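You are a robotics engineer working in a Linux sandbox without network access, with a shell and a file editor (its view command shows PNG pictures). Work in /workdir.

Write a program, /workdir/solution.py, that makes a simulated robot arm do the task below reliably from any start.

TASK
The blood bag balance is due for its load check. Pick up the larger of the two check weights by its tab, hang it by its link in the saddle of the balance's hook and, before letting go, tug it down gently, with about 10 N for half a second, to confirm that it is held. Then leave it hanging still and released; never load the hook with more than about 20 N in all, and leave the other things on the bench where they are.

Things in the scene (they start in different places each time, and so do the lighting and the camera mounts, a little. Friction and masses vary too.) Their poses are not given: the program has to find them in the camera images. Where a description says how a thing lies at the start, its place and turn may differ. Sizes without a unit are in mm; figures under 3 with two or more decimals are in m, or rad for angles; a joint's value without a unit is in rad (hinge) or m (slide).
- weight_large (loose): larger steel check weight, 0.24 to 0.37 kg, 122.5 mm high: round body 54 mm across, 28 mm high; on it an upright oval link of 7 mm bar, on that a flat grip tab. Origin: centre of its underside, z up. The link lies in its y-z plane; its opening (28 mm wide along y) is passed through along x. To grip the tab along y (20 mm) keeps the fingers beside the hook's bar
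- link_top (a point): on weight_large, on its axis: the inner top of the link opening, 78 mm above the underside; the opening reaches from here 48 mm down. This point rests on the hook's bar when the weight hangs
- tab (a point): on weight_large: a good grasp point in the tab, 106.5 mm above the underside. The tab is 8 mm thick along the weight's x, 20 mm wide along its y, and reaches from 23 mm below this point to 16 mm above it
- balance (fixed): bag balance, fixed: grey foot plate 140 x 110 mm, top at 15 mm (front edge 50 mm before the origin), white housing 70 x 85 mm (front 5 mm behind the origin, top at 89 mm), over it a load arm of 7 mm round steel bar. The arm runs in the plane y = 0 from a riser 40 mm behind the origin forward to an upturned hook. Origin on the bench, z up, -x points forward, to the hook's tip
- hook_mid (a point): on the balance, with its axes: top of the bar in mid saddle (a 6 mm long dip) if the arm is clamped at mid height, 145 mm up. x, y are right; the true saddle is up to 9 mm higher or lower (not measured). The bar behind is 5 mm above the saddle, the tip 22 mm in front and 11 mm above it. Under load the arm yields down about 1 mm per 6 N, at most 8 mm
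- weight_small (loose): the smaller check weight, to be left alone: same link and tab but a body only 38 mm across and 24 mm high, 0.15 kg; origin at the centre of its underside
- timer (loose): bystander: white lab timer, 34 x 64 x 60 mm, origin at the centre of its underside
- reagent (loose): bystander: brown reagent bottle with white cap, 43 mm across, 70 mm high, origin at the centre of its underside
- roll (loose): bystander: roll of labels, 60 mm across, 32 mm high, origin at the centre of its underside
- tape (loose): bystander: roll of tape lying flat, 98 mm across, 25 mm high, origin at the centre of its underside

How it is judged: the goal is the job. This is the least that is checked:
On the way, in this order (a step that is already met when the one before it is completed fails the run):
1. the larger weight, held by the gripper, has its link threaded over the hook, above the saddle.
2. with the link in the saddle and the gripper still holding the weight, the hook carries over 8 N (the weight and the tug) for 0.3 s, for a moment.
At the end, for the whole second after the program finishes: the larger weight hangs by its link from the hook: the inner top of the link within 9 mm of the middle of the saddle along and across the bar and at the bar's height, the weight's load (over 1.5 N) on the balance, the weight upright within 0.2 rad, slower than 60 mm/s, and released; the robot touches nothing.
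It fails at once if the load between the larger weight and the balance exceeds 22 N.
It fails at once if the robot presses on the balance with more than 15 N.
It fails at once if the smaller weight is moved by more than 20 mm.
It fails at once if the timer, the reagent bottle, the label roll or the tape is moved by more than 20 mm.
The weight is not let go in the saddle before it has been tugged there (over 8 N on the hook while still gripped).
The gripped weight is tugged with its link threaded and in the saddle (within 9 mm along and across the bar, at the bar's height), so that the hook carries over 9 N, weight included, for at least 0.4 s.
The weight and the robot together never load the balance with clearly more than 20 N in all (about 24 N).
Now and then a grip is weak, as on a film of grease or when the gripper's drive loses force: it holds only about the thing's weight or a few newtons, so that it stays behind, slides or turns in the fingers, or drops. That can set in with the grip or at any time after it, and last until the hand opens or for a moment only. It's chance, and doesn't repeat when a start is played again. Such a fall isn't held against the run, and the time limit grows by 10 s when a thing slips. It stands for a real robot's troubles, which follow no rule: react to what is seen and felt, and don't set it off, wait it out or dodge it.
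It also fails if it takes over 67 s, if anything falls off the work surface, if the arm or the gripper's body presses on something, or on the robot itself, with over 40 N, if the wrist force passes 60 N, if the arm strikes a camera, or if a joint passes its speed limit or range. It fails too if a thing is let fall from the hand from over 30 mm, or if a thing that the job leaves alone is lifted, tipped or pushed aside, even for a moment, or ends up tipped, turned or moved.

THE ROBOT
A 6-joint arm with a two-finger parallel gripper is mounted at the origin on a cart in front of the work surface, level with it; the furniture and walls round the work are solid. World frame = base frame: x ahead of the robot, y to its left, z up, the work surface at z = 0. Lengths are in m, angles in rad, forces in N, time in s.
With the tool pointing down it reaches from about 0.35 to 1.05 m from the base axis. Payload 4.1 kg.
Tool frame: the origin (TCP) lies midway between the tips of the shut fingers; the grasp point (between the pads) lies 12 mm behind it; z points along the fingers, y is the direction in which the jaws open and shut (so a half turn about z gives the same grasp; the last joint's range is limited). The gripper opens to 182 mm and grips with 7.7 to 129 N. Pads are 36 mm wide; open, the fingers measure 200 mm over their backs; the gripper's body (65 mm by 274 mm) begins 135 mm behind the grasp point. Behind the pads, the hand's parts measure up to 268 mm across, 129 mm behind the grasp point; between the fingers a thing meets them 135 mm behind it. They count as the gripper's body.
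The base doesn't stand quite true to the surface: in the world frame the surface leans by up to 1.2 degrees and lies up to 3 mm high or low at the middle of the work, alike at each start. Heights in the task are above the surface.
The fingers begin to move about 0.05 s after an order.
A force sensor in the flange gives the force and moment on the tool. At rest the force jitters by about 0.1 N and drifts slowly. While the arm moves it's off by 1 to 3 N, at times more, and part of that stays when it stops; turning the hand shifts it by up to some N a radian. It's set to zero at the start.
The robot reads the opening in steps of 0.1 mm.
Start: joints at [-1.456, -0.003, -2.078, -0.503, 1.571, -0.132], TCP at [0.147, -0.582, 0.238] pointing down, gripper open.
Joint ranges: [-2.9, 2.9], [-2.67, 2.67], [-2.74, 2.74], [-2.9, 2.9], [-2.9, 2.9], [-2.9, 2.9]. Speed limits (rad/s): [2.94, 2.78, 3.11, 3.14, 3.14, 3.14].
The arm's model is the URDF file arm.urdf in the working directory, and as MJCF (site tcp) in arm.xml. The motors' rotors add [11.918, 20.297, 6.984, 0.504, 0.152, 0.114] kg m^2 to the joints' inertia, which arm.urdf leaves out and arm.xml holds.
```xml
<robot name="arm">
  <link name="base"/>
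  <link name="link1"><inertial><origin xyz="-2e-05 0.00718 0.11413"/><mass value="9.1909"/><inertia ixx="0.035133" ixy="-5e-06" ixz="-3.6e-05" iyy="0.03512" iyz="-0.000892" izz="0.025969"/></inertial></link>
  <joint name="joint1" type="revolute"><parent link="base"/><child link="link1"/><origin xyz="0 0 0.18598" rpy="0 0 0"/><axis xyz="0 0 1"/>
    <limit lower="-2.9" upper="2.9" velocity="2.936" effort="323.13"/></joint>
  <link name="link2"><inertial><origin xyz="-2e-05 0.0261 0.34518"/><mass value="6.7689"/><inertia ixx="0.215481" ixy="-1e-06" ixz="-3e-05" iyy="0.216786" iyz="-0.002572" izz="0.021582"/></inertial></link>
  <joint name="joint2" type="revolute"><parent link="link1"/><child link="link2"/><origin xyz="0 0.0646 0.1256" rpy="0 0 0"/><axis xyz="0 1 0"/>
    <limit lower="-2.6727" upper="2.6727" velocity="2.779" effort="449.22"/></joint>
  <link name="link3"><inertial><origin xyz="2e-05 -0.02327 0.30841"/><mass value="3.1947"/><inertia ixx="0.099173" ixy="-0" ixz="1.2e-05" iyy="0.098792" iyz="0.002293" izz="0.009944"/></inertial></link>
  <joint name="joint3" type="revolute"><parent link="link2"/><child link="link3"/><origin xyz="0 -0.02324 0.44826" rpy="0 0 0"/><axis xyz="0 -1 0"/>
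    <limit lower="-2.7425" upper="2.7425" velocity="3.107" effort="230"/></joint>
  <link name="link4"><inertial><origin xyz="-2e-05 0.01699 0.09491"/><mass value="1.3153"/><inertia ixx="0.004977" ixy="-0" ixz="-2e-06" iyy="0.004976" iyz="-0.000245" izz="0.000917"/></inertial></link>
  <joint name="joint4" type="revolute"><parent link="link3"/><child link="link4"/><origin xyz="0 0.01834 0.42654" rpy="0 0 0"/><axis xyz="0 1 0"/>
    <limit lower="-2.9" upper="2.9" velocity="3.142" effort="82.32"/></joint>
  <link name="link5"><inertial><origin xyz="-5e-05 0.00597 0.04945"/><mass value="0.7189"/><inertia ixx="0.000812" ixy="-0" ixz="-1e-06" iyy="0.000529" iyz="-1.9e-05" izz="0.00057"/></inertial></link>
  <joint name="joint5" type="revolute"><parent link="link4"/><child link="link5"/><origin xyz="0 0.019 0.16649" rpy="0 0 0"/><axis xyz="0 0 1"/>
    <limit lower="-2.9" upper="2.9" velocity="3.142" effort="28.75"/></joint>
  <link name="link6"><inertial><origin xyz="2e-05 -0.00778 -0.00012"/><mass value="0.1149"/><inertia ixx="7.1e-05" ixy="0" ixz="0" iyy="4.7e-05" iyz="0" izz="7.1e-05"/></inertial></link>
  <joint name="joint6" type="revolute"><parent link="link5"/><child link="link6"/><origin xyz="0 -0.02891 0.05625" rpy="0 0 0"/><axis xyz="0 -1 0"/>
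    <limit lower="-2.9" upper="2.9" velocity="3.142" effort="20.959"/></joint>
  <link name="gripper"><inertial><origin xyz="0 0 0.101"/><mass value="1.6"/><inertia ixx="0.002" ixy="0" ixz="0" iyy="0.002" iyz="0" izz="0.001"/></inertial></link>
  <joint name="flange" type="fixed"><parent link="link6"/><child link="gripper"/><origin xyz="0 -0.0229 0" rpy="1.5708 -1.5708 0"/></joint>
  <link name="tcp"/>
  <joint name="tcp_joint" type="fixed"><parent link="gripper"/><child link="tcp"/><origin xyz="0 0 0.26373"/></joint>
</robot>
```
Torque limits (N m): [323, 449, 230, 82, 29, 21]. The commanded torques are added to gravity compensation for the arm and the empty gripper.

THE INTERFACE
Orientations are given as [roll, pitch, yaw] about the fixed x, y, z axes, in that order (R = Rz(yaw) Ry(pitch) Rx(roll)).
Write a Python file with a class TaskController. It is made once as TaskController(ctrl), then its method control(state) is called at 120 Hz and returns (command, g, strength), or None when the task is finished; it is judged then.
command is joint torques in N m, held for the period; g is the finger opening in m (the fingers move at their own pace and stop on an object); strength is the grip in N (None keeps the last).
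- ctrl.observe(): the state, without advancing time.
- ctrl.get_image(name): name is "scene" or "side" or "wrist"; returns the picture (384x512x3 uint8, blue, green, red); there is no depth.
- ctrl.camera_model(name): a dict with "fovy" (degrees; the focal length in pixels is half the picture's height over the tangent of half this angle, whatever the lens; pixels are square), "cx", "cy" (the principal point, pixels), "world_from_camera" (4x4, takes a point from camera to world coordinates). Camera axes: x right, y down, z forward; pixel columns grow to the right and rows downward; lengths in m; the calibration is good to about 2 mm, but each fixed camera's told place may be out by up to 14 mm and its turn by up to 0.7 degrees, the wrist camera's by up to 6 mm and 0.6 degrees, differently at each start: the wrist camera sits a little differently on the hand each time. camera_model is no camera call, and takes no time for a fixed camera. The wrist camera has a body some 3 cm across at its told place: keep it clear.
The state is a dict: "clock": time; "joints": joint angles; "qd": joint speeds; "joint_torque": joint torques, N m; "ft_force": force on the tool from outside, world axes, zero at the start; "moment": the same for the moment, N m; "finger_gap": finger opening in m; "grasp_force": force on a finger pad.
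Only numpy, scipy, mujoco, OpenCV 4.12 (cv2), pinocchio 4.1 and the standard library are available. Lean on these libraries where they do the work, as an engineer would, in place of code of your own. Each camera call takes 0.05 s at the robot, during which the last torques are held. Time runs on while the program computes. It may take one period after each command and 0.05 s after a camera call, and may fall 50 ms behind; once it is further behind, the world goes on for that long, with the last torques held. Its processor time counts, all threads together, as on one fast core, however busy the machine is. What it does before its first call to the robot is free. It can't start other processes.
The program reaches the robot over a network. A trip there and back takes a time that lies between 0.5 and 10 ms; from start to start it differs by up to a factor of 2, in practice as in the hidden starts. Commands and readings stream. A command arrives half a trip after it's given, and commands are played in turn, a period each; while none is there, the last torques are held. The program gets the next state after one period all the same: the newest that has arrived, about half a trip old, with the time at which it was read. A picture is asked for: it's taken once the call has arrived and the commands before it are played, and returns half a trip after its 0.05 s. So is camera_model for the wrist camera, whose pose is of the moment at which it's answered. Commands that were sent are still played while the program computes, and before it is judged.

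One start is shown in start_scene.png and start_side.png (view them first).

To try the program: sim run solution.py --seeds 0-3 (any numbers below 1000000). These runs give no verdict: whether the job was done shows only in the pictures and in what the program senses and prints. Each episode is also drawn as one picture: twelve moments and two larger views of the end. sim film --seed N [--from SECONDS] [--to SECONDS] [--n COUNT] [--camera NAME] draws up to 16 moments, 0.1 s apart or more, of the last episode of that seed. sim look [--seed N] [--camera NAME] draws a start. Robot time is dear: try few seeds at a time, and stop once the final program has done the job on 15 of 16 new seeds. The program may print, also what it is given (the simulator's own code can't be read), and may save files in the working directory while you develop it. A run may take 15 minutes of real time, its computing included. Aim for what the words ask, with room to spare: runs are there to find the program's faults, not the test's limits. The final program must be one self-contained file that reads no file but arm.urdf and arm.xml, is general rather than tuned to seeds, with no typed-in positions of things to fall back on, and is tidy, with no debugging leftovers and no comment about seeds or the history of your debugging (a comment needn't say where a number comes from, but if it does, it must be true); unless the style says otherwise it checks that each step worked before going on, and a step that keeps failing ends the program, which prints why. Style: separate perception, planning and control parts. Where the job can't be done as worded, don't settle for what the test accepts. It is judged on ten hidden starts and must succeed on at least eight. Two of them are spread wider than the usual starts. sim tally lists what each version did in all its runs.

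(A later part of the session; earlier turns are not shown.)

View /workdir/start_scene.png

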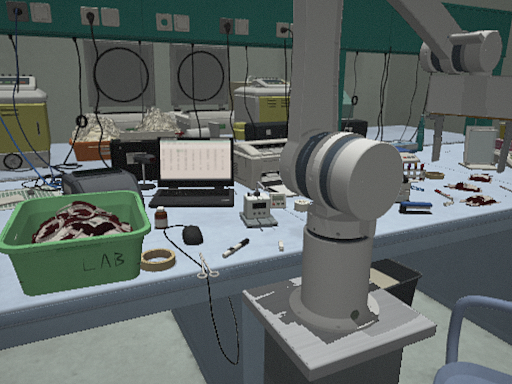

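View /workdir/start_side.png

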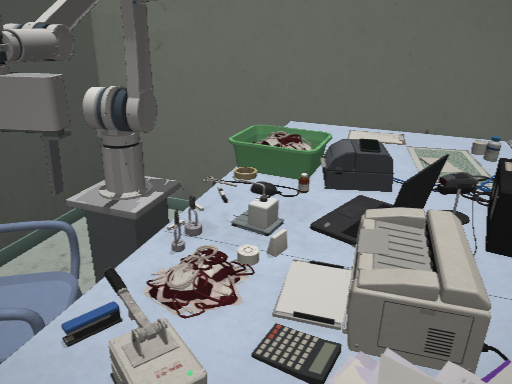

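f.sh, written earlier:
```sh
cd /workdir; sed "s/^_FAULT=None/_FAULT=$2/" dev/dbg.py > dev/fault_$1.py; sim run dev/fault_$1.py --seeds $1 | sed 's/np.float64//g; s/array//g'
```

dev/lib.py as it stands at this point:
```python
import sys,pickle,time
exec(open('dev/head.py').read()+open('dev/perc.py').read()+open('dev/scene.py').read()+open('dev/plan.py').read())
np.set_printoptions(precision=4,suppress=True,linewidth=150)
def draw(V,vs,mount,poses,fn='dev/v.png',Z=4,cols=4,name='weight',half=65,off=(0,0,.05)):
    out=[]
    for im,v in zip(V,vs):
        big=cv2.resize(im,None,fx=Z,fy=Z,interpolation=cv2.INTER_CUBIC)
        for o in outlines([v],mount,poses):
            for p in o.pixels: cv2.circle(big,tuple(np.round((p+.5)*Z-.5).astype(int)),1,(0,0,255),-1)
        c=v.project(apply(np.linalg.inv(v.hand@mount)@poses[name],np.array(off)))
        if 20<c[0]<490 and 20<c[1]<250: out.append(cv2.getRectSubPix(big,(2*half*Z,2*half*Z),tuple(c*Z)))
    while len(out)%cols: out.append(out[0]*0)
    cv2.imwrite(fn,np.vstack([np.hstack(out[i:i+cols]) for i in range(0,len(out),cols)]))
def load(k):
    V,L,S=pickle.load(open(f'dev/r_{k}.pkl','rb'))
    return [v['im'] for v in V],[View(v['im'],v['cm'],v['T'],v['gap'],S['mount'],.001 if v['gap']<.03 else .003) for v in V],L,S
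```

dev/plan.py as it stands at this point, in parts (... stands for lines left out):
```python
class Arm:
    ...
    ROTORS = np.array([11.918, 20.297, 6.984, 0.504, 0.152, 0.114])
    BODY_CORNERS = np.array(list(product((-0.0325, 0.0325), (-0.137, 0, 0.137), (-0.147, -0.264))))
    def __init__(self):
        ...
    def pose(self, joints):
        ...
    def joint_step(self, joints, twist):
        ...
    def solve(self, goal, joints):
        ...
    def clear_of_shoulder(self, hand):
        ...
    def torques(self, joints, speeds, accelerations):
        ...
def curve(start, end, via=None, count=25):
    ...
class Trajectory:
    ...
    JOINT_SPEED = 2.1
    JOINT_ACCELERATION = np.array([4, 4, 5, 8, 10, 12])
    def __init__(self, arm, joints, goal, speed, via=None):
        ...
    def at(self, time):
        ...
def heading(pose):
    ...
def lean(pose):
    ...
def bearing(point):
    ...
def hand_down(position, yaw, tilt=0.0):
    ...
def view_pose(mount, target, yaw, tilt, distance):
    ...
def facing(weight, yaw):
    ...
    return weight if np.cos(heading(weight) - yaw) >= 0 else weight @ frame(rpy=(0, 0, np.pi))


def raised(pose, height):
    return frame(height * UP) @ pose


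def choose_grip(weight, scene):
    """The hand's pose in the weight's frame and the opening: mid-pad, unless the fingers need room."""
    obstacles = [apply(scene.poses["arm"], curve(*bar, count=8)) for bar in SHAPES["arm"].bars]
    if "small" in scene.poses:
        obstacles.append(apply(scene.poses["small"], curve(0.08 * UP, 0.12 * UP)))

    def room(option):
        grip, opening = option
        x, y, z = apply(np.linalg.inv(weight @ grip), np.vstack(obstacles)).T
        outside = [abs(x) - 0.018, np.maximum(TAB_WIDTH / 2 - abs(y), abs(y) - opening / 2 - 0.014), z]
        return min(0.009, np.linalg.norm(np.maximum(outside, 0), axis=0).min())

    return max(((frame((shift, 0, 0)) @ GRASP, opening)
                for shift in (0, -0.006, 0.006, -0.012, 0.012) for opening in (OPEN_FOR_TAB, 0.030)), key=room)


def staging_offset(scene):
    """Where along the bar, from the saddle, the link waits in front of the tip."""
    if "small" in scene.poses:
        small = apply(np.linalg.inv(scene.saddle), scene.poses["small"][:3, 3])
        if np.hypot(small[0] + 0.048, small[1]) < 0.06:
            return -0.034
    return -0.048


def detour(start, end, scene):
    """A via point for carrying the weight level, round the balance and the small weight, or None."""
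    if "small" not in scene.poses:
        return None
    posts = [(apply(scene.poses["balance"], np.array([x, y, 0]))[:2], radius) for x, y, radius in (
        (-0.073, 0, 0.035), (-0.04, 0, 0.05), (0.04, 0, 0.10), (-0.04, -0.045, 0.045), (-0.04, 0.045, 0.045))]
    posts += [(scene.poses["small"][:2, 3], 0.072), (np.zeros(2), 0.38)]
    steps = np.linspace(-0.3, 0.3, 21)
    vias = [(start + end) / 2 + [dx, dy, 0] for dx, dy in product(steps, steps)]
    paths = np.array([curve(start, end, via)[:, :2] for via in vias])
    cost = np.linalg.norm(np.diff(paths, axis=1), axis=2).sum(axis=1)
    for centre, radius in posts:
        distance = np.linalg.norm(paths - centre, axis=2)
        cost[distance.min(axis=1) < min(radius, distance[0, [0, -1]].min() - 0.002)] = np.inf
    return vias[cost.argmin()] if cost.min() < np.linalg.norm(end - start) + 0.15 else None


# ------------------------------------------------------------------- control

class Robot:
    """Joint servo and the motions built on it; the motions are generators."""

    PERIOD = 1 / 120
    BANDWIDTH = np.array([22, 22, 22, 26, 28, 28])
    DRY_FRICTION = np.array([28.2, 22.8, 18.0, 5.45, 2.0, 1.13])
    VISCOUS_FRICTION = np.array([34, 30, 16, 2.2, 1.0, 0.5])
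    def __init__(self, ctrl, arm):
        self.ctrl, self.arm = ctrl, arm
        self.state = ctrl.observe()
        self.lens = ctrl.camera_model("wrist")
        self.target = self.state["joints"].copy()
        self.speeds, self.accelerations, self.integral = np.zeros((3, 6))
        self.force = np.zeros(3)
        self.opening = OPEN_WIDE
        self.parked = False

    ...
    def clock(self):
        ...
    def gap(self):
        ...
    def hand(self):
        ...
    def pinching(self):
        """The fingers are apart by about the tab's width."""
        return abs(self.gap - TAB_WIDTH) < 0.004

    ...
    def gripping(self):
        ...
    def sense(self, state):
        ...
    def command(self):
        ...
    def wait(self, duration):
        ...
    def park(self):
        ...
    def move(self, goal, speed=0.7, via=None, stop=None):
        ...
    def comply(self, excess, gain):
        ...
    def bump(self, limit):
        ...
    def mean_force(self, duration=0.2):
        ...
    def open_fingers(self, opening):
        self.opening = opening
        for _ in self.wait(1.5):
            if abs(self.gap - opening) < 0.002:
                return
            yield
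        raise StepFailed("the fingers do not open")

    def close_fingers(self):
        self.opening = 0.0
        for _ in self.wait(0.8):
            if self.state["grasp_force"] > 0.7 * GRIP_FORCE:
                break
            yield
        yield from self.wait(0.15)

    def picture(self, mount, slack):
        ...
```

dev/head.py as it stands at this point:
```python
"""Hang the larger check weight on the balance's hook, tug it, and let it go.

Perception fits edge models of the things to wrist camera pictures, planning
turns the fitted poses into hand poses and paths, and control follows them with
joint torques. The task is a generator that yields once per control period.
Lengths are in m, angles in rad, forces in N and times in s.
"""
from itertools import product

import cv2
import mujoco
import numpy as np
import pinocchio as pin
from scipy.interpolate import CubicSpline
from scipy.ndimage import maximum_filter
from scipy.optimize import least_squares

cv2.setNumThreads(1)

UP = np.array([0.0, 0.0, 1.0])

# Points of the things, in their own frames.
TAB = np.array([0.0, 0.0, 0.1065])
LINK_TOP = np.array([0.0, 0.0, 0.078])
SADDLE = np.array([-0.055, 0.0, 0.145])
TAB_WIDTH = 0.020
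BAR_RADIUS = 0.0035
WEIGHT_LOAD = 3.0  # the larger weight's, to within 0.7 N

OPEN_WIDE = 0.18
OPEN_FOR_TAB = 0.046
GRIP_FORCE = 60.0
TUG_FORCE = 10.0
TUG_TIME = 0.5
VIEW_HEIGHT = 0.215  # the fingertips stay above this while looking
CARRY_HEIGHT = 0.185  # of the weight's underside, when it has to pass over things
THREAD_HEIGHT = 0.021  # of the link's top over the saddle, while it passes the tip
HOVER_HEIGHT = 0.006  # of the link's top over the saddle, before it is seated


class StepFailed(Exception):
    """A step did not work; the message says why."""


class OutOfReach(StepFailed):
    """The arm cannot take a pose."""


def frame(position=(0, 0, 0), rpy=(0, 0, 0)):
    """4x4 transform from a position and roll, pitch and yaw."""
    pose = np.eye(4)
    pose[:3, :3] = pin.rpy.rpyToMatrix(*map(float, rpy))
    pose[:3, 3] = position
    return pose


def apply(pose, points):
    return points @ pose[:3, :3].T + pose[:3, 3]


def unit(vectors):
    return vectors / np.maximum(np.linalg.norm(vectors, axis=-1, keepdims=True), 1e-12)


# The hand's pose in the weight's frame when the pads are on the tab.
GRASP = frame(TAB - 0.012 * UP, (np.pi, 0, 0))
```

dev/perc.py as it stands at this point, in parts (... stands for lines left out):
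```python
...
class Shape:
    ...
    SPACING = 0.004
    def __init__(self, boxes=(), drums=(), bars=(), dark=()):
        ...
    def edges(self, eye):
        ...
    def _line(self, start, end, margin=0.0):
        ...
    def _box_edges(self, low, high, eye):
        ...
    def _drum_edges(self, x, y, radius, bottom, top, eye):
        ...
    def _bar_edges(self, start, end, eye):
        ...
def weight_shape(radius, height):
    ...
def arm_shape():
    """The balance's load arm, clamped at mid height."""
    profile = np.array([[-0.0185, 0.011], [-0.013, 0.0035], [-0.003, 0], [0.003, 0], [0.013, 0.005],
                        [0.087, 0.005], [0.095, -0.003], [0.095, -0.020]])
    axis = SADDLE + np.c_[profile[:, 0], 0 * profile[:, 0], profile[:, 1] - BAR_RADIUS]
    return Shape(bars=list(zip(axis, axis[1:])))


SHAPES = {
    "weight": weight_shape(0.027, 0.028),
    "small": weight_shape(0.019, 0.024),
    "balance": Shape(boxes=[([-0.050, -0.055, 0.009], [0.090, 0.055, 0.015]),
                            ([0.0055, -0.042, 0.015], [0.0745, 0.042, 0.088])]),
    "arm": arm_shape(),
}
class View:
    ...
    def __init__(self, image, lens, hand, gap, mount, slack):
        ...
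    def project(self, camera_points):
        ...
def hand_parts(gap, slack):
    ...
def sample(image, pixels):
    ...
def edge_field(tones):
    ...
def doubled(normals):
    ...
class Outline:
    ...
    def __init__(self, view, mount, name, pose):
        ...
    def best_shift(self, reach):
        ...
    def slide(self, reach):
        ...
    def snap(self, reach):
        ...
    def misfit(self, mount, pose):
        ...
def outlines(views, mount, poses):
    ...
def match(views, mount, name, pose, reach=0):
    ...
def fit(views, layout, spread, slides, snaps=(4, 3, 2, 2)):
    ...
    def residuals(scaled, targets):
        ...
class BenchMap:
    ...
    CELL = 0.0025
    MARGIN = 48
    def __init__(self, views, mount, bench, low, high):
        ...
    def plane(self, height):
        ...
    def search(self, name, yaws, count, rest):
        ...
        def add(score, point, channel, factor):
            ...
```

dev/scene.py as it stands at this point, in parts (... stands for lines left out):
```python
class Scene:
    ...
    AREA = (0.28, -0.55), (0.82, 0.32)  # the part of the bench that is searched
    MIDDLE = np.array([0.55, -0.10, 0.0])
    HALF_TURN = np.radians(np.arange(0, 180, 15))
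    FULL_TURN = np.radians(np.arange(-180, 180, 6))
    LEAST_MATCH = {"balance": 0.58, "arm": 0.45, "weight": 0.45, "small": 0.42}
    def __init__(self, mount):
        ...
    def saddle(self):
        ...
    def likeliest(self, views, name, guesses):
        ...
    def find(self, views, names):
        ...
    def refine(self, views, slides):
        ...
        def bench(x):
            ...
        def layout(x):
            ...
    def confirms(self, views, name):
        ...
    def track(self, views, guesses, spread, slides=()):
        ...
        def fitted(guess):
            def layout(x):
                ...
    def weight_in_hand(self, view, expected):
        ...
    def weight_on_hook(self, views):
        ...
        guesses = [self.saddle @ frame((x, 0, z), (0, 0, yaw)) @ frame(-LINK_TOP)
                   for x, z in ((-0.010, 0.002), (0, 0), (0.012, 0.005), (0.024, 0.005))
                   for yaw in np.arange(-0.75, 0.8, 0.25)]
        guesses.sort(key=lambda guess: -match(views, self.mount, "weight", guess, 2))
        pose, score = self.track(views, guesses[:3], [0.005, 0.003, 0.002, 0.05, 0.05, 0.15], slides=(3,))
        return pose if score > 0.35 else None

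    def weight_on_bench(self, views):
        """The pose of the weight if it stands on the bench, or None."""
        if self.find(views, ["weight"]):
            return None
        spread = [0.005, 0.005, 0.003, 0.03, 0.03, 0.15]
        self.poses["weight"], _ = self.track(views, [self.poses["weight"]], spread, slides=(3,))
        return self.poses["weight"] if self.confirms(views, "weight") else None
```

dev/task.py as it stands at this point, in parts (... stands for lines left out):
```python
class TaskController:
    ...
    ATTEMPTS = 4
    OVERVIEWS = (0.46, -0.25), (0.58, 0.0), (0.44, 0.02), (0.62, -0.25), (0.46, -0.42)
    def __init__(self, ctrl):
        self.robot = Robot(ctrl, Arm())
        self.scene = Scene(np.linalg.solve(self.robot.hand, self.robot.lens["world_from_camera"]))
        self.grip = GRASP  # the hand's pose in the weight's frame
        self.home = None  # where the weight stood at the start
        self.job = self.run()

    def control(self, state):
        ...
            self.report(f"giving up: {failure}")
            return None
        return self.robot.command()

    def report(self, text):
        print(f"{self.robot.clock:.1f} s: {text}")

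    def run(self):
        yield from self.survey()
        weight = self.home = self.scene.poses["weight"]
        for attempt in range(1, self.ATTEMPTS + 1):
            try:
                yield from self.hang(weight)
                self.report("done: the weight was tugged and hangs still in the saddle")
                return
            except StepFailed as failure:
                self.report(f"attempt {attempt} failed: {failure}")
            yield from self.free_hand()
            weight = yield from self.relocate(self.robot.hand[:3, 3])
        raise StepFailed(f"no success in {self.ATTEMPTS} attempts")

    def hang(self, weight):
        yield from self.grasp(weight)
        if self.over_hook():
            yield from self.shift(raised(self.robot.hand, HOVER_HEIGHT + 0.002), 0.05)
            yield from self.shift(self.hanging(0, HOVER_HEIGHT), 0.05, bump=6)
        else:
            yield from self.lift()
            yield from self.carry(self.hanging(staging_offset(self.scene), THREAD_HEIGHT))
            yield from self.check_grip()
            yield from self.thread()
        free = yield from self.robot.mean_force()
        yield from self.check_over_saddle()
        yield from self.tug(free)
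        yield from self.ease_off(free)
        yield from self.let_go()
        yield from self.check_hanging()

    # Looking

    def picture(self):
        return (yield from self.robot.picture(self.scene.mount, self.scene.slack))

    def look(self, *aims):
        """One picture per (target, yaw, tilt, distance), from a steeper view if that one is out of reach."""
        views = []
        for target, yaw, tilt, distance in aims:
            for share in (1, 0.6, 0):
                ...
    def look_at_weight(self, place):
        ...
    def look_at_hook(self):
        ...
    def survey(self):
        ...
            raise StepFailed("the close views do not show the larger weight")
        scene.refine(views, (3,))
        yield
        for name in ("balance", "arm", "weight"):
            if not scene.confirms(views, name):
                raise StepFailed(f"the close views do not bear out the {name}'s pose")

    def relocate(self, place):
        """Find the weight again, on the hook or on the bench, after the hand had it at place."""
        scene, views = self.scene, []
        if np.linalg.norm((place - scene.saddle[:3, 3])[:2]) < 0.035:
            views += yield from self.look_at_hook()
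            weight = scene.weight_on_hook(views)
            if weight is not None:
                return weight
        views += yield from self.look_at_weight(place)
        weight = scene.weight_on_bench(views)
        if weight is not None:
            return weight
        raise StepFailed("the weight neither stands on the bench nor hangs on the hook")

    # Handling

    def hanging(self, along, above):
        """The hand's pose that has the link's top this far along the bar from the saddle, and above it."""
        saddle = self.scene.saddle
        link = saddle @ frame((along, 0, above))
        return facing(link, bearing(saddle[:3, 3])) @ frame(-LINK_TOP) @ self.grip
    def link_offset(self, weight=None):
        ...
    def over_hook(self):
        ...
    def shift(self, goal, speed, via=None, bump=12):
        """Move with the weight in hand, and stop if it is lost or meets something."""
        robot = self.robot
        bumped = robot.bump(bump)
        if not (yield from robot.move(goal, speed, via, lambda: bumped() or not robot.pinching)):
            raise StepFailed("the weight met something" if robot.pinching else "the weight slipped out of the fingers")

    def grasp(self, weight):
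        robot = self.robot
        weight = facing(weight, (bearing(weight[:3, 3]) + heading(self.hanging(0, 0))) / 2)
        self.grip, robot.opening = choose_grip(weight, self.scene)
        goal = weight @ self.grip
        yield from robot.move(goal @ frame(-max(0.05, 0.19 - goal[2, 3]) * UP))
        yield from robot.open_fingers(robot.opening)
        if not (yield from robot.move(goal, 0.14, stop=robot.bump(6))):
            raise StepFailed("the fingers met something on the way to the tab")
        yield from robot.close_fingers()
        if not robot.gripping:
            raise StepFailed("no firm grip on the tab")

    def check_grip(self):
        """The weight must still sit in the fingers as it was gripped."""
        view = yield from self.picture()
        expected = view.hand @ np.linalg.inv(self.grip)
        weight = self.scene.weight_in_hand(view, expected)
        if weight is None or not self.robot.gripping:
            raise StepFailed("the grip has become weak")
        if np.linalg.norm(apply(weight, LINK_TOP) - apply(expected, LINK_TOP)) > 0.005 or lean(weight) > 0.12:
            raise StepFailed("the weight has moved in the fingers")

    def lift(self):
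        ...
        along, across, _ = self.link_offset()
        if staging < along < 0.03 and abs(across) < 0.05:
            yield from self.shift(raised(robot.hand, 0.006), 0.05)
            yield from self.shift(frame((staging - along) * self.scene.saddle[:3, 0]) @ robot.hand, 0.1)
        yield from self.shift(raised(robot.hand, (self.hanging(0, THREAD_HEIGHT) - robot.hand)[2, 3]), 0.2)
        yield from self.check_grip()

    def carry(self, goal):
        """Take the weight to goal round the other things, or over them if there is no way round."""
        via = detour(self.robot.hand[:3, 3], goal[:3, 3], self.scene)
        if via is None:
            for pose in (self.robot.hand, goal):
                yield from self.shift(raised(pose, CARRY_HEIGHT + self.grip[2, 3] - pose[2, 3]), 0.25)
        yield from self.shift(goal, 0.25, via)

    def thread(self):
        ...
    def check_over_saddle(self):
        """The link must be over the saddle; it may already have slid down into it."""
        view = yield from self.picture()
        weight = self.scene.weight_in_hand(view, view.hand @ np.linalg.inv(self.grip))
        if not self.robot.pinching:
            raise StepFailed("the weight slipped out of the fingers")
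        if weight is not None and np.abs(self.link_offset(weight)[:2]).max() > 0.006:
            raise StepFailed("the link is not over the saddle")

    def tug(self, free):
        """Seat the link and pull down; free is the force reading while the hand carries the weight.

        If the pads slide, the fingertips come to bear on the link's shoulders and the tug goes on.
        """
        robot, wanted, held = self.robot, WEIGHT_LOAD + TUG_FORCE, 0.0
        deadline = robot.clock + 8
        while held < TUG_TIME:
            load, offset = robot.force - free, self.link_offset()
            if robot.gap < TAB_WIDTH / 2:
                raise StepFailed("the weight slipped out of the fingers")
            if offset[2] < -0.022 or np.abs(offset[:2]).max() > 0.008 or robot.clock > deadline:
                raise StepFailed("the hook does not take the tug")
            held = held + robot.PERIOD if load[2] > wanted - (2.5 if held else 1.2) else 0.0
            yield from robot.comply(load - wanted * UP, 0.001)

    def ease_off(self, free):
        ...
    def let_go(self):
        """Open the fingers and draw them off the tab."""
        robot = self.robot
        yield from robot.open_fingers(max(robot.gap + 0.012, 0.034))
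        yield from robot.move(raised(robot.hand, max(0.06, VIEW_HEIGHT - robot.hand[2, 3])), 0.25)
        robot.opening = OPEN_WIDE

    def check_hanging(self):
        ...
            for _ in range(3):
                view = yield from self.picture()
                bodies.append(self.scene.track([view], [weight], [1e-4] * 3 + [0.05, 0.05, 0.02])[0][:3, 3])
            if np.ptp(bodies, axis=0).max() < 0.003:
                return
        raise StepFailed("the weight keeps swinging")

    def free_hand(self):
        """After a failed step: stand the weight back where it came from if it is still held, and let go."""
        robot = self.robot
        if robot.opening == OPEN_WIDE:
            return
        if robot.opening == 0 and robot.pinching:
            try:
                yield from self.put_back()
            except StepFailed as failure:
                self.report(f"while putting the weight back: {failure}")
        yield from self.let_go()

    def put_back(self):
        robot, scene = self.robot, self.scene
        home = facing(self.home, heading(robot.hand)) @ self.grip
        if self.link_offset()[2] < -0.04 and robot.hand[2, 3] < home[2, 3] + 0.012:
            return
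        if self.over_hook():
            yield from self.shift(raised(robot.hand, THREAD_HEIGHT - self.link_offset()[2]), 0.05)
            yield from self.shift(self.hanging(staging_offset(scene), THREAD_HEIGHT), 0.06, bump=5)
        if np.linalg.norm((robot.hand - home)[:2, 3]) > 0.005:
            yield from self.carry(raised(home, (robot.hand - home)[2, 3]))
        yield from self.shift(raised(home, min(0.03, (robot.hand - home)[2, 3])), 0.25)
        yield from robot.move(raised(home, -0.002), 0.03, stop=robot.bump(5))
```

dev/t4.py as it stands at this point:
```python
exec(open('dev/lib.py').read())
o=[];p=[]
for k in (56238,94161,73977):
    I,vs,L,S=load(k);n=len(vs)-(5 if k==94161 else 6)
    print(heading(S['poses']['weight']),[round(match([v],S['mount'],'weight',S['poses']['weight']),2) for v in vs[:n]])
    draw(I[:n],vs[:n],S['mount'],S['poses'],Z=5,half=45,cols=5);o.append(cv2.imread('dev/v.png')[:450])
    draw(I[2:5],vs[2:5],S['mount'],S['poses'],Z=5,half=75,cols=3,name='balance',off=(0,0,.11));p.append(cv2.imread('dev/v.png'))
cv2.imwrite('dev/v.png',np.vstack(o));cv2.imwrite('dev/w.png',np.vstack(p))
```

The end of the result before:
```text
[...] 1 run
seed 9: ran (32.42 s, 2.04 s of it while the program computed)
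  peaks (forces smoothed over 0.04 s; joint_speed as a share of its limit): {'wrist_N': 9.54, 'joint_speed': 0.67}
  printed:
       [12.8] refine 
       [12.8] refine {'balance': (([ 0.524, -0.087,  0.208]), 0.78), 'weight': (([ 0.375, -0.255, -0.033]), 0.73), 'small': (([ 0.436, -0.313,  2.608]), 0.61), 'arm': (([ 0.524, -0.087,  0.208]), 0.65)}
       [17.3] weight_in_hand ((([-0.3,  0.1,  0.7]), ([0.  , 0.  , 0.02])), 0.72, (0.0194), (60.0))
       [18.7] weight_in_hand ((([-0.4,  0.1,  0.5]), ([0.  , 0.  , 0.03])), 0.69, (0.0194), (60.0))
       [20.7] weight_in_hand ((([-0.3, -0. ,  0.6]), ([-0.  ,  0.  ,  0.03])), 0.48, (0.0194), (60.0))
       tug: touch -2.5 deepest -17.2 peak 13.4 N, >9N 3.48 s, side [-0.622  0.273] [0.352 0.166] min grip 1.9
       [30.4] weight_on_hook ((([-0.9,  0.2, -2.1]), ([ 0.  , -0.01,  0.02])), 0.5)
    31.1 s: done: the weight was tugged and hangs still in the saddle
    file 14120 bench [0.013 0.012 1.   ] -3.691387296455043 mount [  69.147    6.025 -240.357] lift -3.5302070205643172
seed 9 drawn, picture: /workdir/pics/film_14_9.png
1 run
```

```bash
cd /workdir && sim film --seed 7 --from 18.3 --to 20 --n 12 --camera side; python - <<'E'
import pickle,numpy as np,cv2
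np.set_printoptions(precision=2,suppress=True,linewidth=170)
V,L,S=pickle.load(open('dev/r_13560.pkl','rb'))
cv2.imwrite('dev/v.png',cv2.resize(np.hstack([v['im'][:270] for v in V[-2:]]),None,fx=2,fy=2,interpolation=cv2.INTER_CUBIC))
V,L,S=pickle.load(open('dev/r_14120.pkl','rb'));L[:,1:4]*=1e3;L[:,10]*=1e3
i=np.searchsorted(L[:,0],22);print(L[i:i+600:12][:,[0,1,2,3,4,5,6,10,11]])
E
```

View /workdir/dev/v.png

```text
picture: /workdir/pics/part_0_7.png
[[ 22.   472.56 -97.07 151.4   -2.15   3.8   -3.39  20.02   7.7 ]
 [ 22.1  472.72 -97.13 150.74  -2.8    4.13  -0.72  20.02   6.34]
 [ 22.2  472.96 -97.22 150.16  -3.41   4.49   2.51  20.02   5.53]
 [ 22.3  473.1  -97.27 149.64  -3.96   4.31   4.14  20.02   5.51]
 [ 22.4  473.02 -97.25 149.26  -3.86   4.34   6.19  20.02   5.51]
 [ 22.5  472.97 -97.24 149.01  -3.4    4.35   7.16  20.02   5.51]
 [ 22.6  472.9  -97.21 148.79  -3.     3.73   8.14  20.02   5.42]
 [ 22.7  472.83 -97.19 148.67  -2.72   3.33   8.76  20.02   5.43]
 [ 22.8  472.92 -97.19 148.62  -1.37   3.9    7.62  20.02   3.66]
 [ 22.9  472.71 -97.13 147.81  -3.06   4.01   4.83  20.02   2.97]
 [ 23.   472.87 -97.17 147.4   -2.97   4.68   5.85  20.02   3.02]
 [ 23.1  472.87 -97.17 147.08  -2.66   4.48   6.09  20.02   3.03]
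 [ 23.2  472.86 -97.16 146.71  -2.67   4.05   5.55  20.02   3.02]
 [ 23.3  472.84 -97.16 146.3   -2.29   4.31   5.65  20.02   3.02]
 [ 23.4  472.83 -97.16 145.91  -2.5    5.09   5.67  20.02   3.02]
 [ 23.5  472.81 -97.16 145.5   -2.02   4.35   5.66  20.02   3.03]
 [ 23.6  472.83 -97.16 145.14  -2.34   4.23   5.54  20.02   3.03]
 [ 23.7  472.81 -97.15 144.73  -2.17   3.95   5.51  20.02   3.03]
 [ 23.8  472.81 -97.16 144.32  -2.27   3.99   5.27  20.02   3.03]
 [ 23.9  472.81 -97.15 143.9   -2.15   3.82   5.95  20.02   3.03]
 [ 24.   472.81 -97.15 143.55  -2.26   3.53   5.61  20.02   3.03]
 [ 24.1  472.8  -97.16 143.17  -2.28   3.57   5.5   20.02   3.03]
 [ 24.2  472.81 -97.16 142.76  -2.18   3.86   5.5   20.02   3.03]
 [ 24.3  472.79 -97.15 142.33  -2.22   3.8    5.73  20.02   3.03]
 [ 24.4  472.8  -97.15 141.96  -1.97   3.79   5.67  20.02   3.03]
 [ 24.5  472.8  -97.15 141.58  -1.74   3.91   5.64  20.02   3.03]
 [ 24.6  472.8  -97.16 141.19  -1.55   3.46   5.64  20.02   3.03]
 [ 24.7  472.79 -97.15 140.82  -1.96   3.81   6.38  20.02   3.04]
 [ 24.8  472.8  -97.16 140.52  -2.17   3.74   6.56  20.02   3.03]
 [ 24.9  472.79 -97.16 140.16  -2.3    3.96   6.12  20.02   3.03]
 [ 25.   472.8  -97.15 139.79  -2.65   3.88   5.74  20.02   3.03]
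 [ 25.1  472.8  -97.16 139.41  -2.76   3.75   5.59  20.02   3.03]
 [ 25.2  472.8  -97.16 139.03  -2.52   4.22   5.81  20.02   3.03]
 [ 25.3  472.8  -97.16 138.66  -2.4    4.06   5.96  20.02   3.03]
 [ 25.4  472.8  -97.16 138.31  -2.37   3.96   5.96  20.02   3.03]
 [ 25.5  472.81 -97.16 137.94  -2.23   3.57   5.95  20.02   3.03]
 [ 25.6  472.81 -97.17 137.56  -2.68   3.44   5.91  20.02   3.08]
 [ 25.7  472.81 -97.17 137.24  -2.18   3.28   6.95  20.02   3.35]
 [ 25.8  472.82 -97.18 137.04  -2.7    3.39   7.15  20.02   3.59]
 [ 25.9  472.84 -97.18 136.86  -2.66   3.24   7.86  20.02   3.72]
 [ 26.   472.82 -97.18 136.71  -2.84   3.47   8.34  20.02   4.  ]
 [ 26.1  472.81 -97.17 136.61  -2.86   3.24   8.76  20.02   4.01]
 [ 26.2  472.75 -97.15 136.51  -2.5    3.39   9.16  20.02   4.27]
 [ 26.3  472.73 -97.15 136.45  -2.72   3.2    8.66  20.02   4.27]
 [ 26.4  472.9  -97.2  136.52  -3.24   3.88   8.6   20.02   4.39]
 [ 26.5  472.87 -97.2  136.41  -2.83   4.     9.05  20.02   4.38]
 [ 26.6  472.96 -97.23 136.71  -3.27   3.86   7.15  20.02   4.34]
 [ 26.7  472.79 -97.14 137.34  -1.1    3.2    3.77  20.02   4.33]
 [ 26.8  472.46 -97.02 137.56  -1.4    3.77   3.11  20.02   4.28]
 [ 26.9  472.4  -97.   137.9   -1.29   4.07   1.37  20.02   4.25]]
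```

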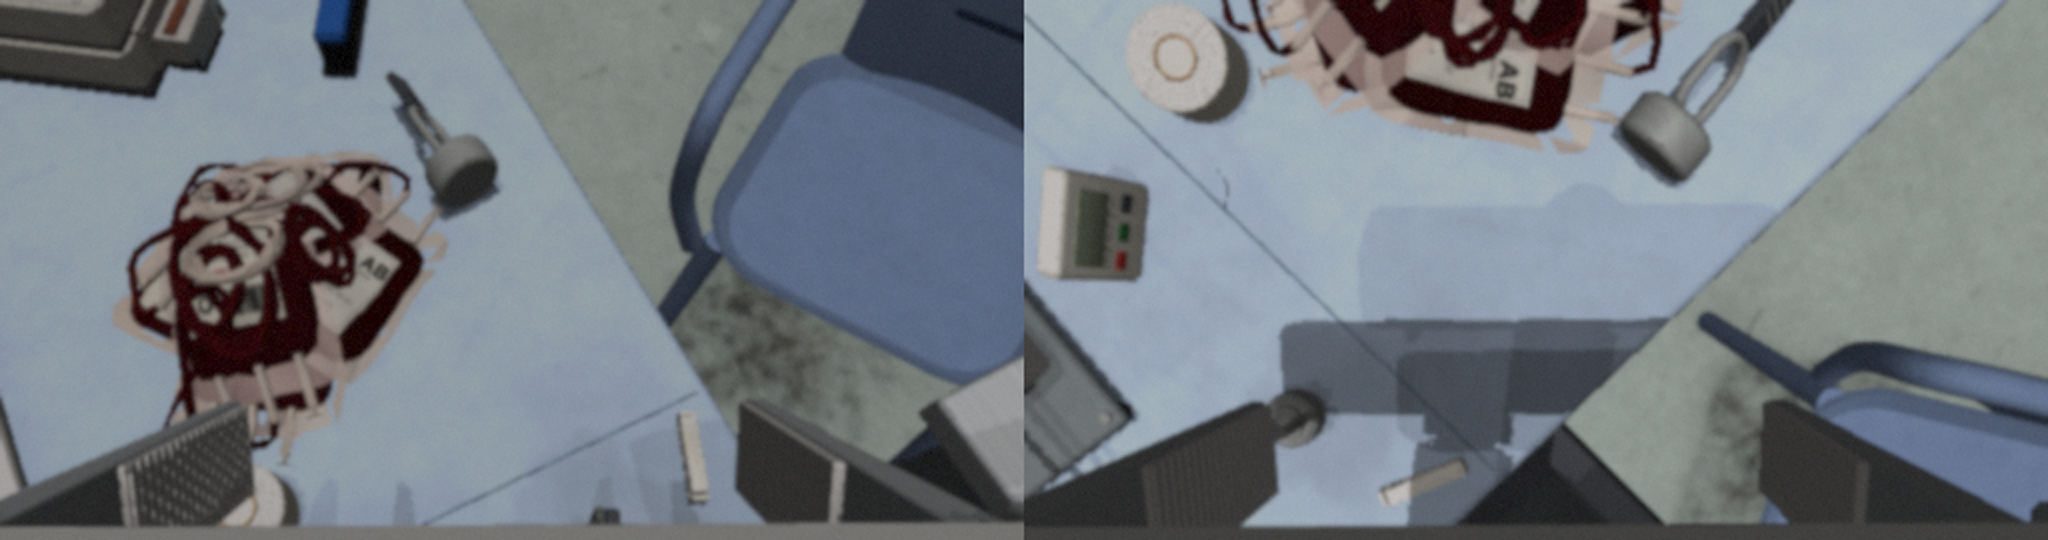

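View /workdir/pics/part_0_7.png

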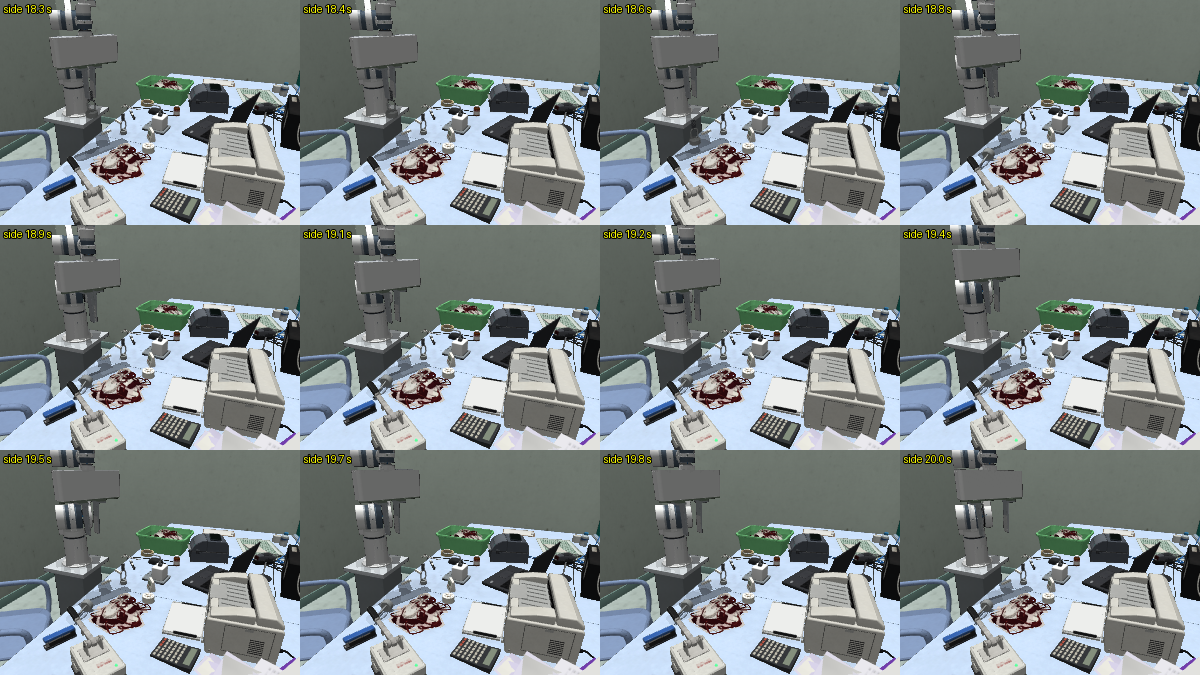

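```bash
cd /workdir && python - <<'E'
s=open('dev/plan.py').read()
a=s.index('def choose_grip');b=s.index('def staging_offset')
s=s[:a]+'''def room(hand, opening, scene):
    """How near the hand comes to the balance and the small weight."""
    obstacles = [apply(scene.poses["arm"], curve(*bar, count=8)) for bar in SHAPES["arm"].bars]
    obstacles += [apply(scene.poses["balance"], np.array(list(product(*np.linspace(low, high, 8).T[:2], high[2:]))))
                  for low, high in SHAPES["balance"].boxes]
    if "small" in scene.poses:
        obstacles += [apply(scene.poses["small"], curve(np.array([0, y, 0.02]), np.array([0, y / 2, 0.12])))
                      for y in (-0.02, 0.02)]
    points = apply(np.linalg.inv(hand), np.vstack(obstacles))
    points[:, :2] = np.abs(points[:, :2])
    fingers = (0, TAB_WIDTH / 2, -0.14), (0.018, opening / 2 + 0.014, 0)
    body, wrist = ((0, 0, -0.27), (0.0325, 0.137, -0.14)), ((0, 0, -0.4), (0.09, 0.06, -0.22))
    return min(np.linalg.norm(points - np.clip(points, *box), axis=1).min() for box in (fingers, body, wrist))


def choose_grip(weight, scene):
    """The hand's pose in the weight's frame and the opening: mid-pad, unless the fingers need room."""
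    options = ((frame((shift, 0, 0)) @ GRASP, opening)
               for shift in (0, -0.006, 0.006, -0.012, 0.012) for opening in (OPEN_FOR_TAB, 0.030))
    return max(options, key=lambda option: min(0.009, room(weight @ option[0], option[1], scene)))


def plan_righting(weight, spot, scene, arm, joints):
    """The hand's poses for taking a lying weight across its body, and for standing it on spot."""
    axis = weight[:3, 2]
    across = unit(np.cross(UP, axis))
    lying = frame(weight[:3, 3])
    lying[:3, :3] = np.c_[np.cross(across, axis), across, axis]
    options = []
    for slant, flip, yaw in product((0.8, 0.95, 0.65), (0, np.pi), np.arange(0, 2 * np.pi, np.pi / 6)):
        grip = frame((0.008, 0, 0.019), (np.pi, 0, 0)) @ frame(rpy=(0, slant, 0)) @ frame(rpy=(0, 0, flip))
        take, stand = lying @ grip, spot @ frame(rpy=(0, 0, yaw)) @ grip
        if all(-pose[2, 2] > 0.55 and room(pose, OPEN_FOR_BODY, scene) > 0.01 for pose in (take, stand)):
            turn = sum(np.linalg.norm(pin.log3(pose[:3, :3].T @ take[:3, :3])) for pose in (arm.pose(joints), stand))
            options.append((turn + abs(slant - 0.8), take, stand))
    for _, take, stand in sorted(options, key=lambda option: option[0]):
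        try:
            reached = joints
            for pose in (raised(take, RIGHTING_HEIGHT), take, raised(take, RIGHTING_HEIGHT),
                         raised(stand, RIGHTING_HEIGHT), stand):
                reached = Trajectory(arm, reached, pose, 1).path(1)
        except OutOfReach:
            continue
        return take, stand
    raise StepFailed("the fallen weight lies where the hand cannot stand it up")


'''+s[b:]
a=s.index('    posts = [(apply');b=s.index('# ------------------------------------------------------------------- control')
s=s[:a]+'''    posts = [(apply(scene.poses["balance"], np.array([x, y, 0]))[:2], radius) for x, y, radius in (
        (-0.073, 0, 0.035), (-0.04, 0, 0.05), (0.04, 0, 0.095), (-0.04, -0.045, 0.03), (-0.04, 0.045, 0.03))]
    posts += [(scene.poses["small"][:2, 3], 0.056), (np.zeros(2), 0.355)]
    steps = np.linspace(-0.3, 0.3, 31)
    vias = [(start + end) / 2 + [dx, dy, 0] for dx, dy in product(steps, steps)]
    paths = np.array([curve(start, end, via)[:, :2] for via in vias])
    length = np.linalg.norm(np.diff(paths, axis=1), axis=2).sum(axis=1)
    cost = np.where(length < np.linalg.norm(end - start) + 0.15, length, np.inf)
    for centre, radius in posts:
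        distance = np.linalg.norm(paths - centre, axis=2)
        spare = distance.min(axis=1) - min(radius, distance[0, [0, -1]].min() - 0.002)
        cost += np.where(spare < 0, np.inf, 3 * np.maximum(0.025 - spare, 0))
    return vias[cost.argmin()] if np.isfinite(cost.min()) else None


'''+s[b:]
s=s.replace('''        """The fingers are apart by about the tab's width."""
        return abs(self.gap - TAB_WIDTH) < 0.004''','''        """The fingers are shut on something of about the expected width."""
        return self.opening == 0 and abs(self.gap - self.width) < 0.004''')
s=s.replace("        self.opening = OPEN_WIDE\n","        self.opening, self.width = OPEN_WIDE, TAB_WIDTH\n")
s=s.replace('''    def close_fingers(self):
        self.opening = 0.0''','''    def close_fingers(self, width):
        self.opening, self.width = 0.0, width''')
open('dev/plan.py','w').write(s)

s=open('dev/head.py').read()
s=s.replace("TAB_WIDTH = 0.020\n","TAB_WIDTH = 0.020\nBODY_WIDTH = 0.054\n").replace("OPEN_FOR_TAB = 0.046\n","OPEN_FOR_TAB = 0.046\nOPEN_FOR_BODY = 0.074\n").replace("THREAD_HEIGHT =","RIGHTING_HEIGHT = 0.2  # by which a fallen weight is raised to be turned upright\nTHREAD_HEIGHT =")
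open('dev/head.py','w').write(s)

s=open('dev/perc.py').read()
s=s.replace("weight_shape(0.027, 0.028)","weight_shape(BODY_WIDTH / 2, 0.028)")
open('dev/perc.py','w').write(s)

s=open('dev/scene.py').read()
a=s.index('    def weight_on_bench')
s=s[:a]+'''    def weight_on_bench(self, views):
        """The pose of the weight if it stands or lies on the bench, or None."""
        if not self.find(views, ["weight"]):
            spread = [0.005, 0.005, 0.005, 0.05, 0.05, 0.15]
            self.poses["weight"], _ = self.track(views, [self.poses["weight"]], spread, slides=(3,))
            if self.confirms(views, "weight"):
                return self.poses["weight"]
        bench_map, guesses = BenchMap(views, self.mount, self.bench, *self.AREA), []
        for dip, roll in product((0, 0.2), self.HALF_TURN[::2]):
            rest = frame((-0.04, 0, BODY_WIDTH / 2 + 0.025 * dip), (0, np.pi / 2 + dip, 0)) @ frame(rpy=(0, 0, roll))
            guesses += [self.bench @ frame((x, y, 0), (0, 0, yaw)) @ rest
                        for x, y, yaw in bench_map.search("weight", self.FULL_TURN[::2], 2, rest)]
        guesses.sort(key=lambda guess: -match(views, self.mount, "weight", guess, 4))
        self.poses["weight"], _ = self.track(views, guesses[:3], [0.005] * 3 + [0.1, 0.1, 0.3], slides=(4,))
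        return self.poses["weight"] if self.confirms(views, "weight") else None
'''
open('dev/scene.py','w').write(s)

s=open('dev/task.py').read()
a=s.index('    def run(self)');b=s.index('    # Looking')
s=s[:a]+'''    def run(self):
        yield from self.survey()
        weight = self.home = self.scene.poses["weight"]
        for attempt in range(1, self.ATTEMPTS + 1):
            try:
                if lean(weight) > 0.6:
                    yield from self.stand_up(weight)
                    weight = yield from self.relocate()
                yield from self.hang(weight)
                self.report("done: the weight was tugged and hangs still in the saddle")
                return
            except StepFailed as failure:
                self.report(f"attempt {attempt} failed: {failure}")
            yield from self.free_hand()
            weight = yield from self.relocate()
        raise StepFailed(f"no success in {self.ATTEMPTS} attempts")

    def hang(self, weight):
        yield from self.grasp_tab(weight)
        if self.over_hook():
            yield from self.shift(raised(self.robot.hand, HOVER_HEIGHT + 0.002), 0.05)
            yield from self.shift(self.hanging(0, HOVER_HEIGHT), 0.05, bump=6)
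        else:
            yield from self.lift()
            yield from self.check_grip()
            yield from self.carry(self.hanging(staging_offset(self.scene), THREAD_HEIGHT))
            yield from self.check_grip()
            yield from self.thread()
        yield from self.check_over_saddle()
        free = yield from self.robot.mean_force()
        yield from self.tug(free)
        yield from self.ease_off(free)
        yield from self.let_go()
        yield from self.check_hanging()

'''+s[b:]
a=s.index('    def relocate');b=s.index('    # Handling')
s=s[:a]+'''    def relocate(self):
        """Find the weight again, on the hook or on the bench, starting under the hand."""
        scene, place = self.scene, self.robot.hand[:3, 3]
        if np.linalg.norm((place - scene.saddle[:3, 3])[:2]) < 0.035:
            weight = scene.weight_on_hook((yield from self.look_at_hook()))
            if weight is not None:
                return weight
        for _ in range(3):
            weight = scene.weight_on_bench((yield from self.look_at_weight(place)))
            if weight is not None and np.linalg.norm((weight[:3, 3] - place)[:2]) < 0.06:
                return weight
            if weight is None:
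                overviews = yield from self.look(*(((x, y, 0), 0, 0, 0.58) for x, y in self.OVERVIEWS[:3]))
                weight = scene.weight_on_bench(overviews)
            if weight is None:
                break
            place = weight[:3, 3]
        raise StepFailed("the weight is not to be found again")

    def held_weight(self):
        """The gripped weight's pose as the camera sees it, or None."""
        view = yield from self.picture()
        return self.scene.weight_in_hand(view, view.hand @ np.linalg.inv(self.grip))

'''+s[b:]
a=s.index('    def grasp(self');b=s.index('    def carry(')
s=s[:a]+'''    def grasp(self, above, goal, opening, width):
        robot = self.robot
        robot.opening = opening
        yield from robot.move(above)
        yield from robot.open_fingers(opening)
        if not (yield from robot.move(goal, 0.14, stop=robot.bump(6))):
            raise StepFailed("the fingers met something on the way to the weight")
        yield from robot.close_fingers(width)
        if not robot.gripping:
            raise StepFailed("no firm grip on the weight")

    def grasp_tab(self, weight):
        if lean(weight) > 0.6:
            raise StepFailed("the weight lies on its side")
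        weight = facing(weight, (bearing(weight[:3, 3]) + heading(self.hanging(0, 0))) / 2)
        self.grip, opening = choose_grip(weight, self.scene)
        goal = weight @ self.grip
        yield from self.grasp(goal @ frame(-max(0.05, 0.19 - goal[2, 3]) * UP), goal, opening, TAB_WIDTH)
        self.carrying = True

    def check_grip(self):
        """The weight must still sit in the fingers as it was gripped."""
        weight = yield from self.held_weight()
        if weight is None or not self.robot.gripping:
            raise StepFailed("the grip has become weak")
        if np.linalg.norm(self.link_offset(weight) - self.link_offset()) > 0.005 or lean(weight) > 0.12:
            raise StepFailed("the weight has moved in the fingers")

    def lift(self):
        """Raise the weight to threading height, after drawing it out if it stands under the hook."""
        robot, staging = self.robot, staging_offset(self.scene)
        along, across, above = self.link_offset()
        if staging + 0.002 < along < 0.03 and abs(across) < 0.05 and above < -0.04:
            yield from self.shift(raised(robot.hand, 0.006), 0.05)
            yield from self.shift(frame((staging - along) * self.scene.saddle[:3, 0]) @ robot.hand, 0.1)
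        yield from self.shift(raised(robot.hand, (self.hanging(0, THREAD_HEIGHT) - robot.hand)[2, 3]), 0.2)

'''+s[b:]
s=s.replace('''        view = yield from self.picture()
        weight = self.scene.weight_in_hand(view, view.hand @ np.linalg.inv(self.grip))
        if not self''','''        weight = yield from self.held_weight()
        if not self''')
s=s.replace("deadline = robot.clock + 8","deadline = robot.clock + 10").replace("load - wanted * UP, 0.001)","load - wanted * UP, 0.0014)")
s=s.replace('''        robot = self.robot
        yield from robot.open_fingers(max''','''        robot, self.carrying = self.robot, False
        yield from robot.open_fingers(max''').replace('draw them off the tab','draw them off the weight')
s=s.replace("        self.home = None","        self.carrying = False  # by the tab\n        self.home = None")
s=s.replace("    def free_hand","    # Recovering\n\n    def free_hand").replace("if robot.opening == 0 and robot.pinching:","if self.carrying and robot.pinching:")
a=s.index('    def put_back')
s=s[:a]+'''    def put_back(self):
        robot = self.robot
        home = facing(self.home, heading(robot.hand)) @ self.grip
        if self.over_hook():
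            yield from self.unthread()
        if np.linalg.norm((robot.hand - home)[:2, 3]) > 0.005:
            yield from self.lift()
            yield from self.carry(raised(home, (robot.hand - home)[2, 3]))
        yield from self.shift(raised(home, min(0.03, (robot.hand - home)[2, 3])), 0.25)
        yield from robot.move(raised(home, -0.002), 0.03, stop=robot.bump(5))

    def unthread(self):
        robot = self.robot
        along, _, above = self.link_offset((yield from self.held_weight()))
        if along > -0.022:
            yield from self.shift(raised(robot.hand, THREAD_HEIGHT - above), 0.05)
            if self.link_offset((yield from self.held_weight()))[2] < THREAD_HEIGHT - 0.008:
                raise StepFailed("the weight stays behind on the hook")
        back = (staging_offset(self.scene) - along) * self.scene.saddle[:3, 0]
        yield from self.shift(frame(back) @ robot.hand, 0.06, bump=6)

    def stand_up(self, weight):
        """Take the fallen weight across its body, turn it upright and stand it where it came from."""
        robot = self.robot
        take, stand = plan_righting(weight, self.home, self.scene, robot.arm, robot.target)
        yield from self.grasp(raised(take, RIGHTING_HEIGHT), take, OPEN_FOR_BODY, BODY_WIDTH)
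        for pose in (raised(take, RIGHTING_HEIGHT), raised(stand, RIGHTING_HEIGHT), raised(stand, 0.012)):
            yield from self.shift(pose, 0.35, bump=np.inf)
        yield from robot.move(raised(stand, -0.004), 0.025, stop=robot.bump(5))
        yield from self.let_go()
'''
open('dev/task.py','w').write(s)
E
cat > dev/t7.py <<'E'
exec(open('dev/lib.py').read())
I,vs,L,S=load(13560);sc=Scene(S['mount']);sc.__dict__.update(S)
t=time.time();w=sc.weight_on_bench(vs[-2:]);print(w,time.time()-t,match(vs[-2:],sc.mount,'weight',sc.poses['weight'],1))
draw(I[-2:],vs[-2:],sc.mount,{'weight':sc.poses['weight']},cols=2,half=80)
a=Arm();q=a.solve(hand_down([.4,-.3,.25],-.6),np.array([-.7,-.1,-2.2,-.5,1.57,0]))
home=frame([.373,-.388,0])
for yaw in np.arange(0,6.28,.5):
  for p in ([.37,-.38],[.45,-.03],[.48,-.25]):
    W=frame([*p,.027],[0,np.pi/2,yaw]);t=time.time()
    try: tk,st=plan_righting(W,home,sc,a,q);print(yaw,p,'ok',round(time.time()-t,2),end=' | ')
    except StepFailed as e: print(yaw,p,'NO',round(time.time()-t,2),end=' | ')
  print()
print(detour(np.array([.373,-.388,0]),apply(sc.saddle,np.array([-.048,0,-.145])),sc))
E
python dev/t7.py
```

View /workdir/dev/v.png

```text
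None 5.293406248092651 0.7221750471648221
0.0 [0.37, -0.38] ok 0.4 | 0.0 [0.45, -0.03] NO 0.15 | 0.0 [0.48, -0.25] ok 0.39 | 
0.5 [0.37, -0.38] ok 0.21 | 0.5 [0.45, -0.03] NO 0.12 | 0.5 [0.48, -0.25] ok 0.25 | 
1.0 [0.37, -0.38] ok 0.29 | 1.0 [0.45, -0.03] NO 0.1 | 1.0 [0.48, -0.25] NO 0.11 | 
1.5 [0.37, -0.38] ok 0.24 | 1.5 [0.45, -0.03] ok 0.31 | 1.5 [0.48, -0.25] NO 0.12 | 
2.0 [0.37, -0.38] NO 0.35 | 2.0 [0.45, -0.03] NO 0.95 | 2.0 [0.48, -0.25] NO 0.1 | 
2.5 [0.37, -0.38] NO 0.79 | 2.5 [0.45, -0.03] NO 0.63 | 2.5 [0.48, -0.25] NO 0.11 | 
3.0 [0.37, -0.38] NO 1.01 | 3.0 [0.45, -0.03] NO 0.69 | 3.0 [0.48, -0.25] NO 0.1 | 
3.5 [0.37, -0.38] ok 0.25 | 3.5 [0.45, -0.03] NO 0.67 | 3.5 [0.48, -0.25] ok 0.36 | 
4.0 [0.37, -0.38] ok 0.28 | 4.0 [0.45, -0.03] NO 0.12 | 4.0 [0.48, -0.25] ok 0.28 | 
4.5 [0.37, -0.38] ok 0.32 | 4.5 [0.45, -0.03] NO 0.13 | 4.5 [0.48, -0.25] ok 0.41 | 
5.0 [0.37, -0.38] ok 0.49 | 5.0 [0.45, -0.03] NO 0.11 | 5.0 [0.48, -0.25] ok 0.47 | 
5.5 [0.37, -0.38] ok 0.63 | 5.5 [0.45, -0.03] NO 0.12 | 5.5 [0.48, -0.25] ok 0.82 | 
6.0 [0.37, -0.38] ok 0.65 | 6.0 [0.45, -0.03] NO 0.14 | 6.0 [0.48, -0.25] ok 0.67 | 
[ 0.2749 -0.1282 -0.0003]
```

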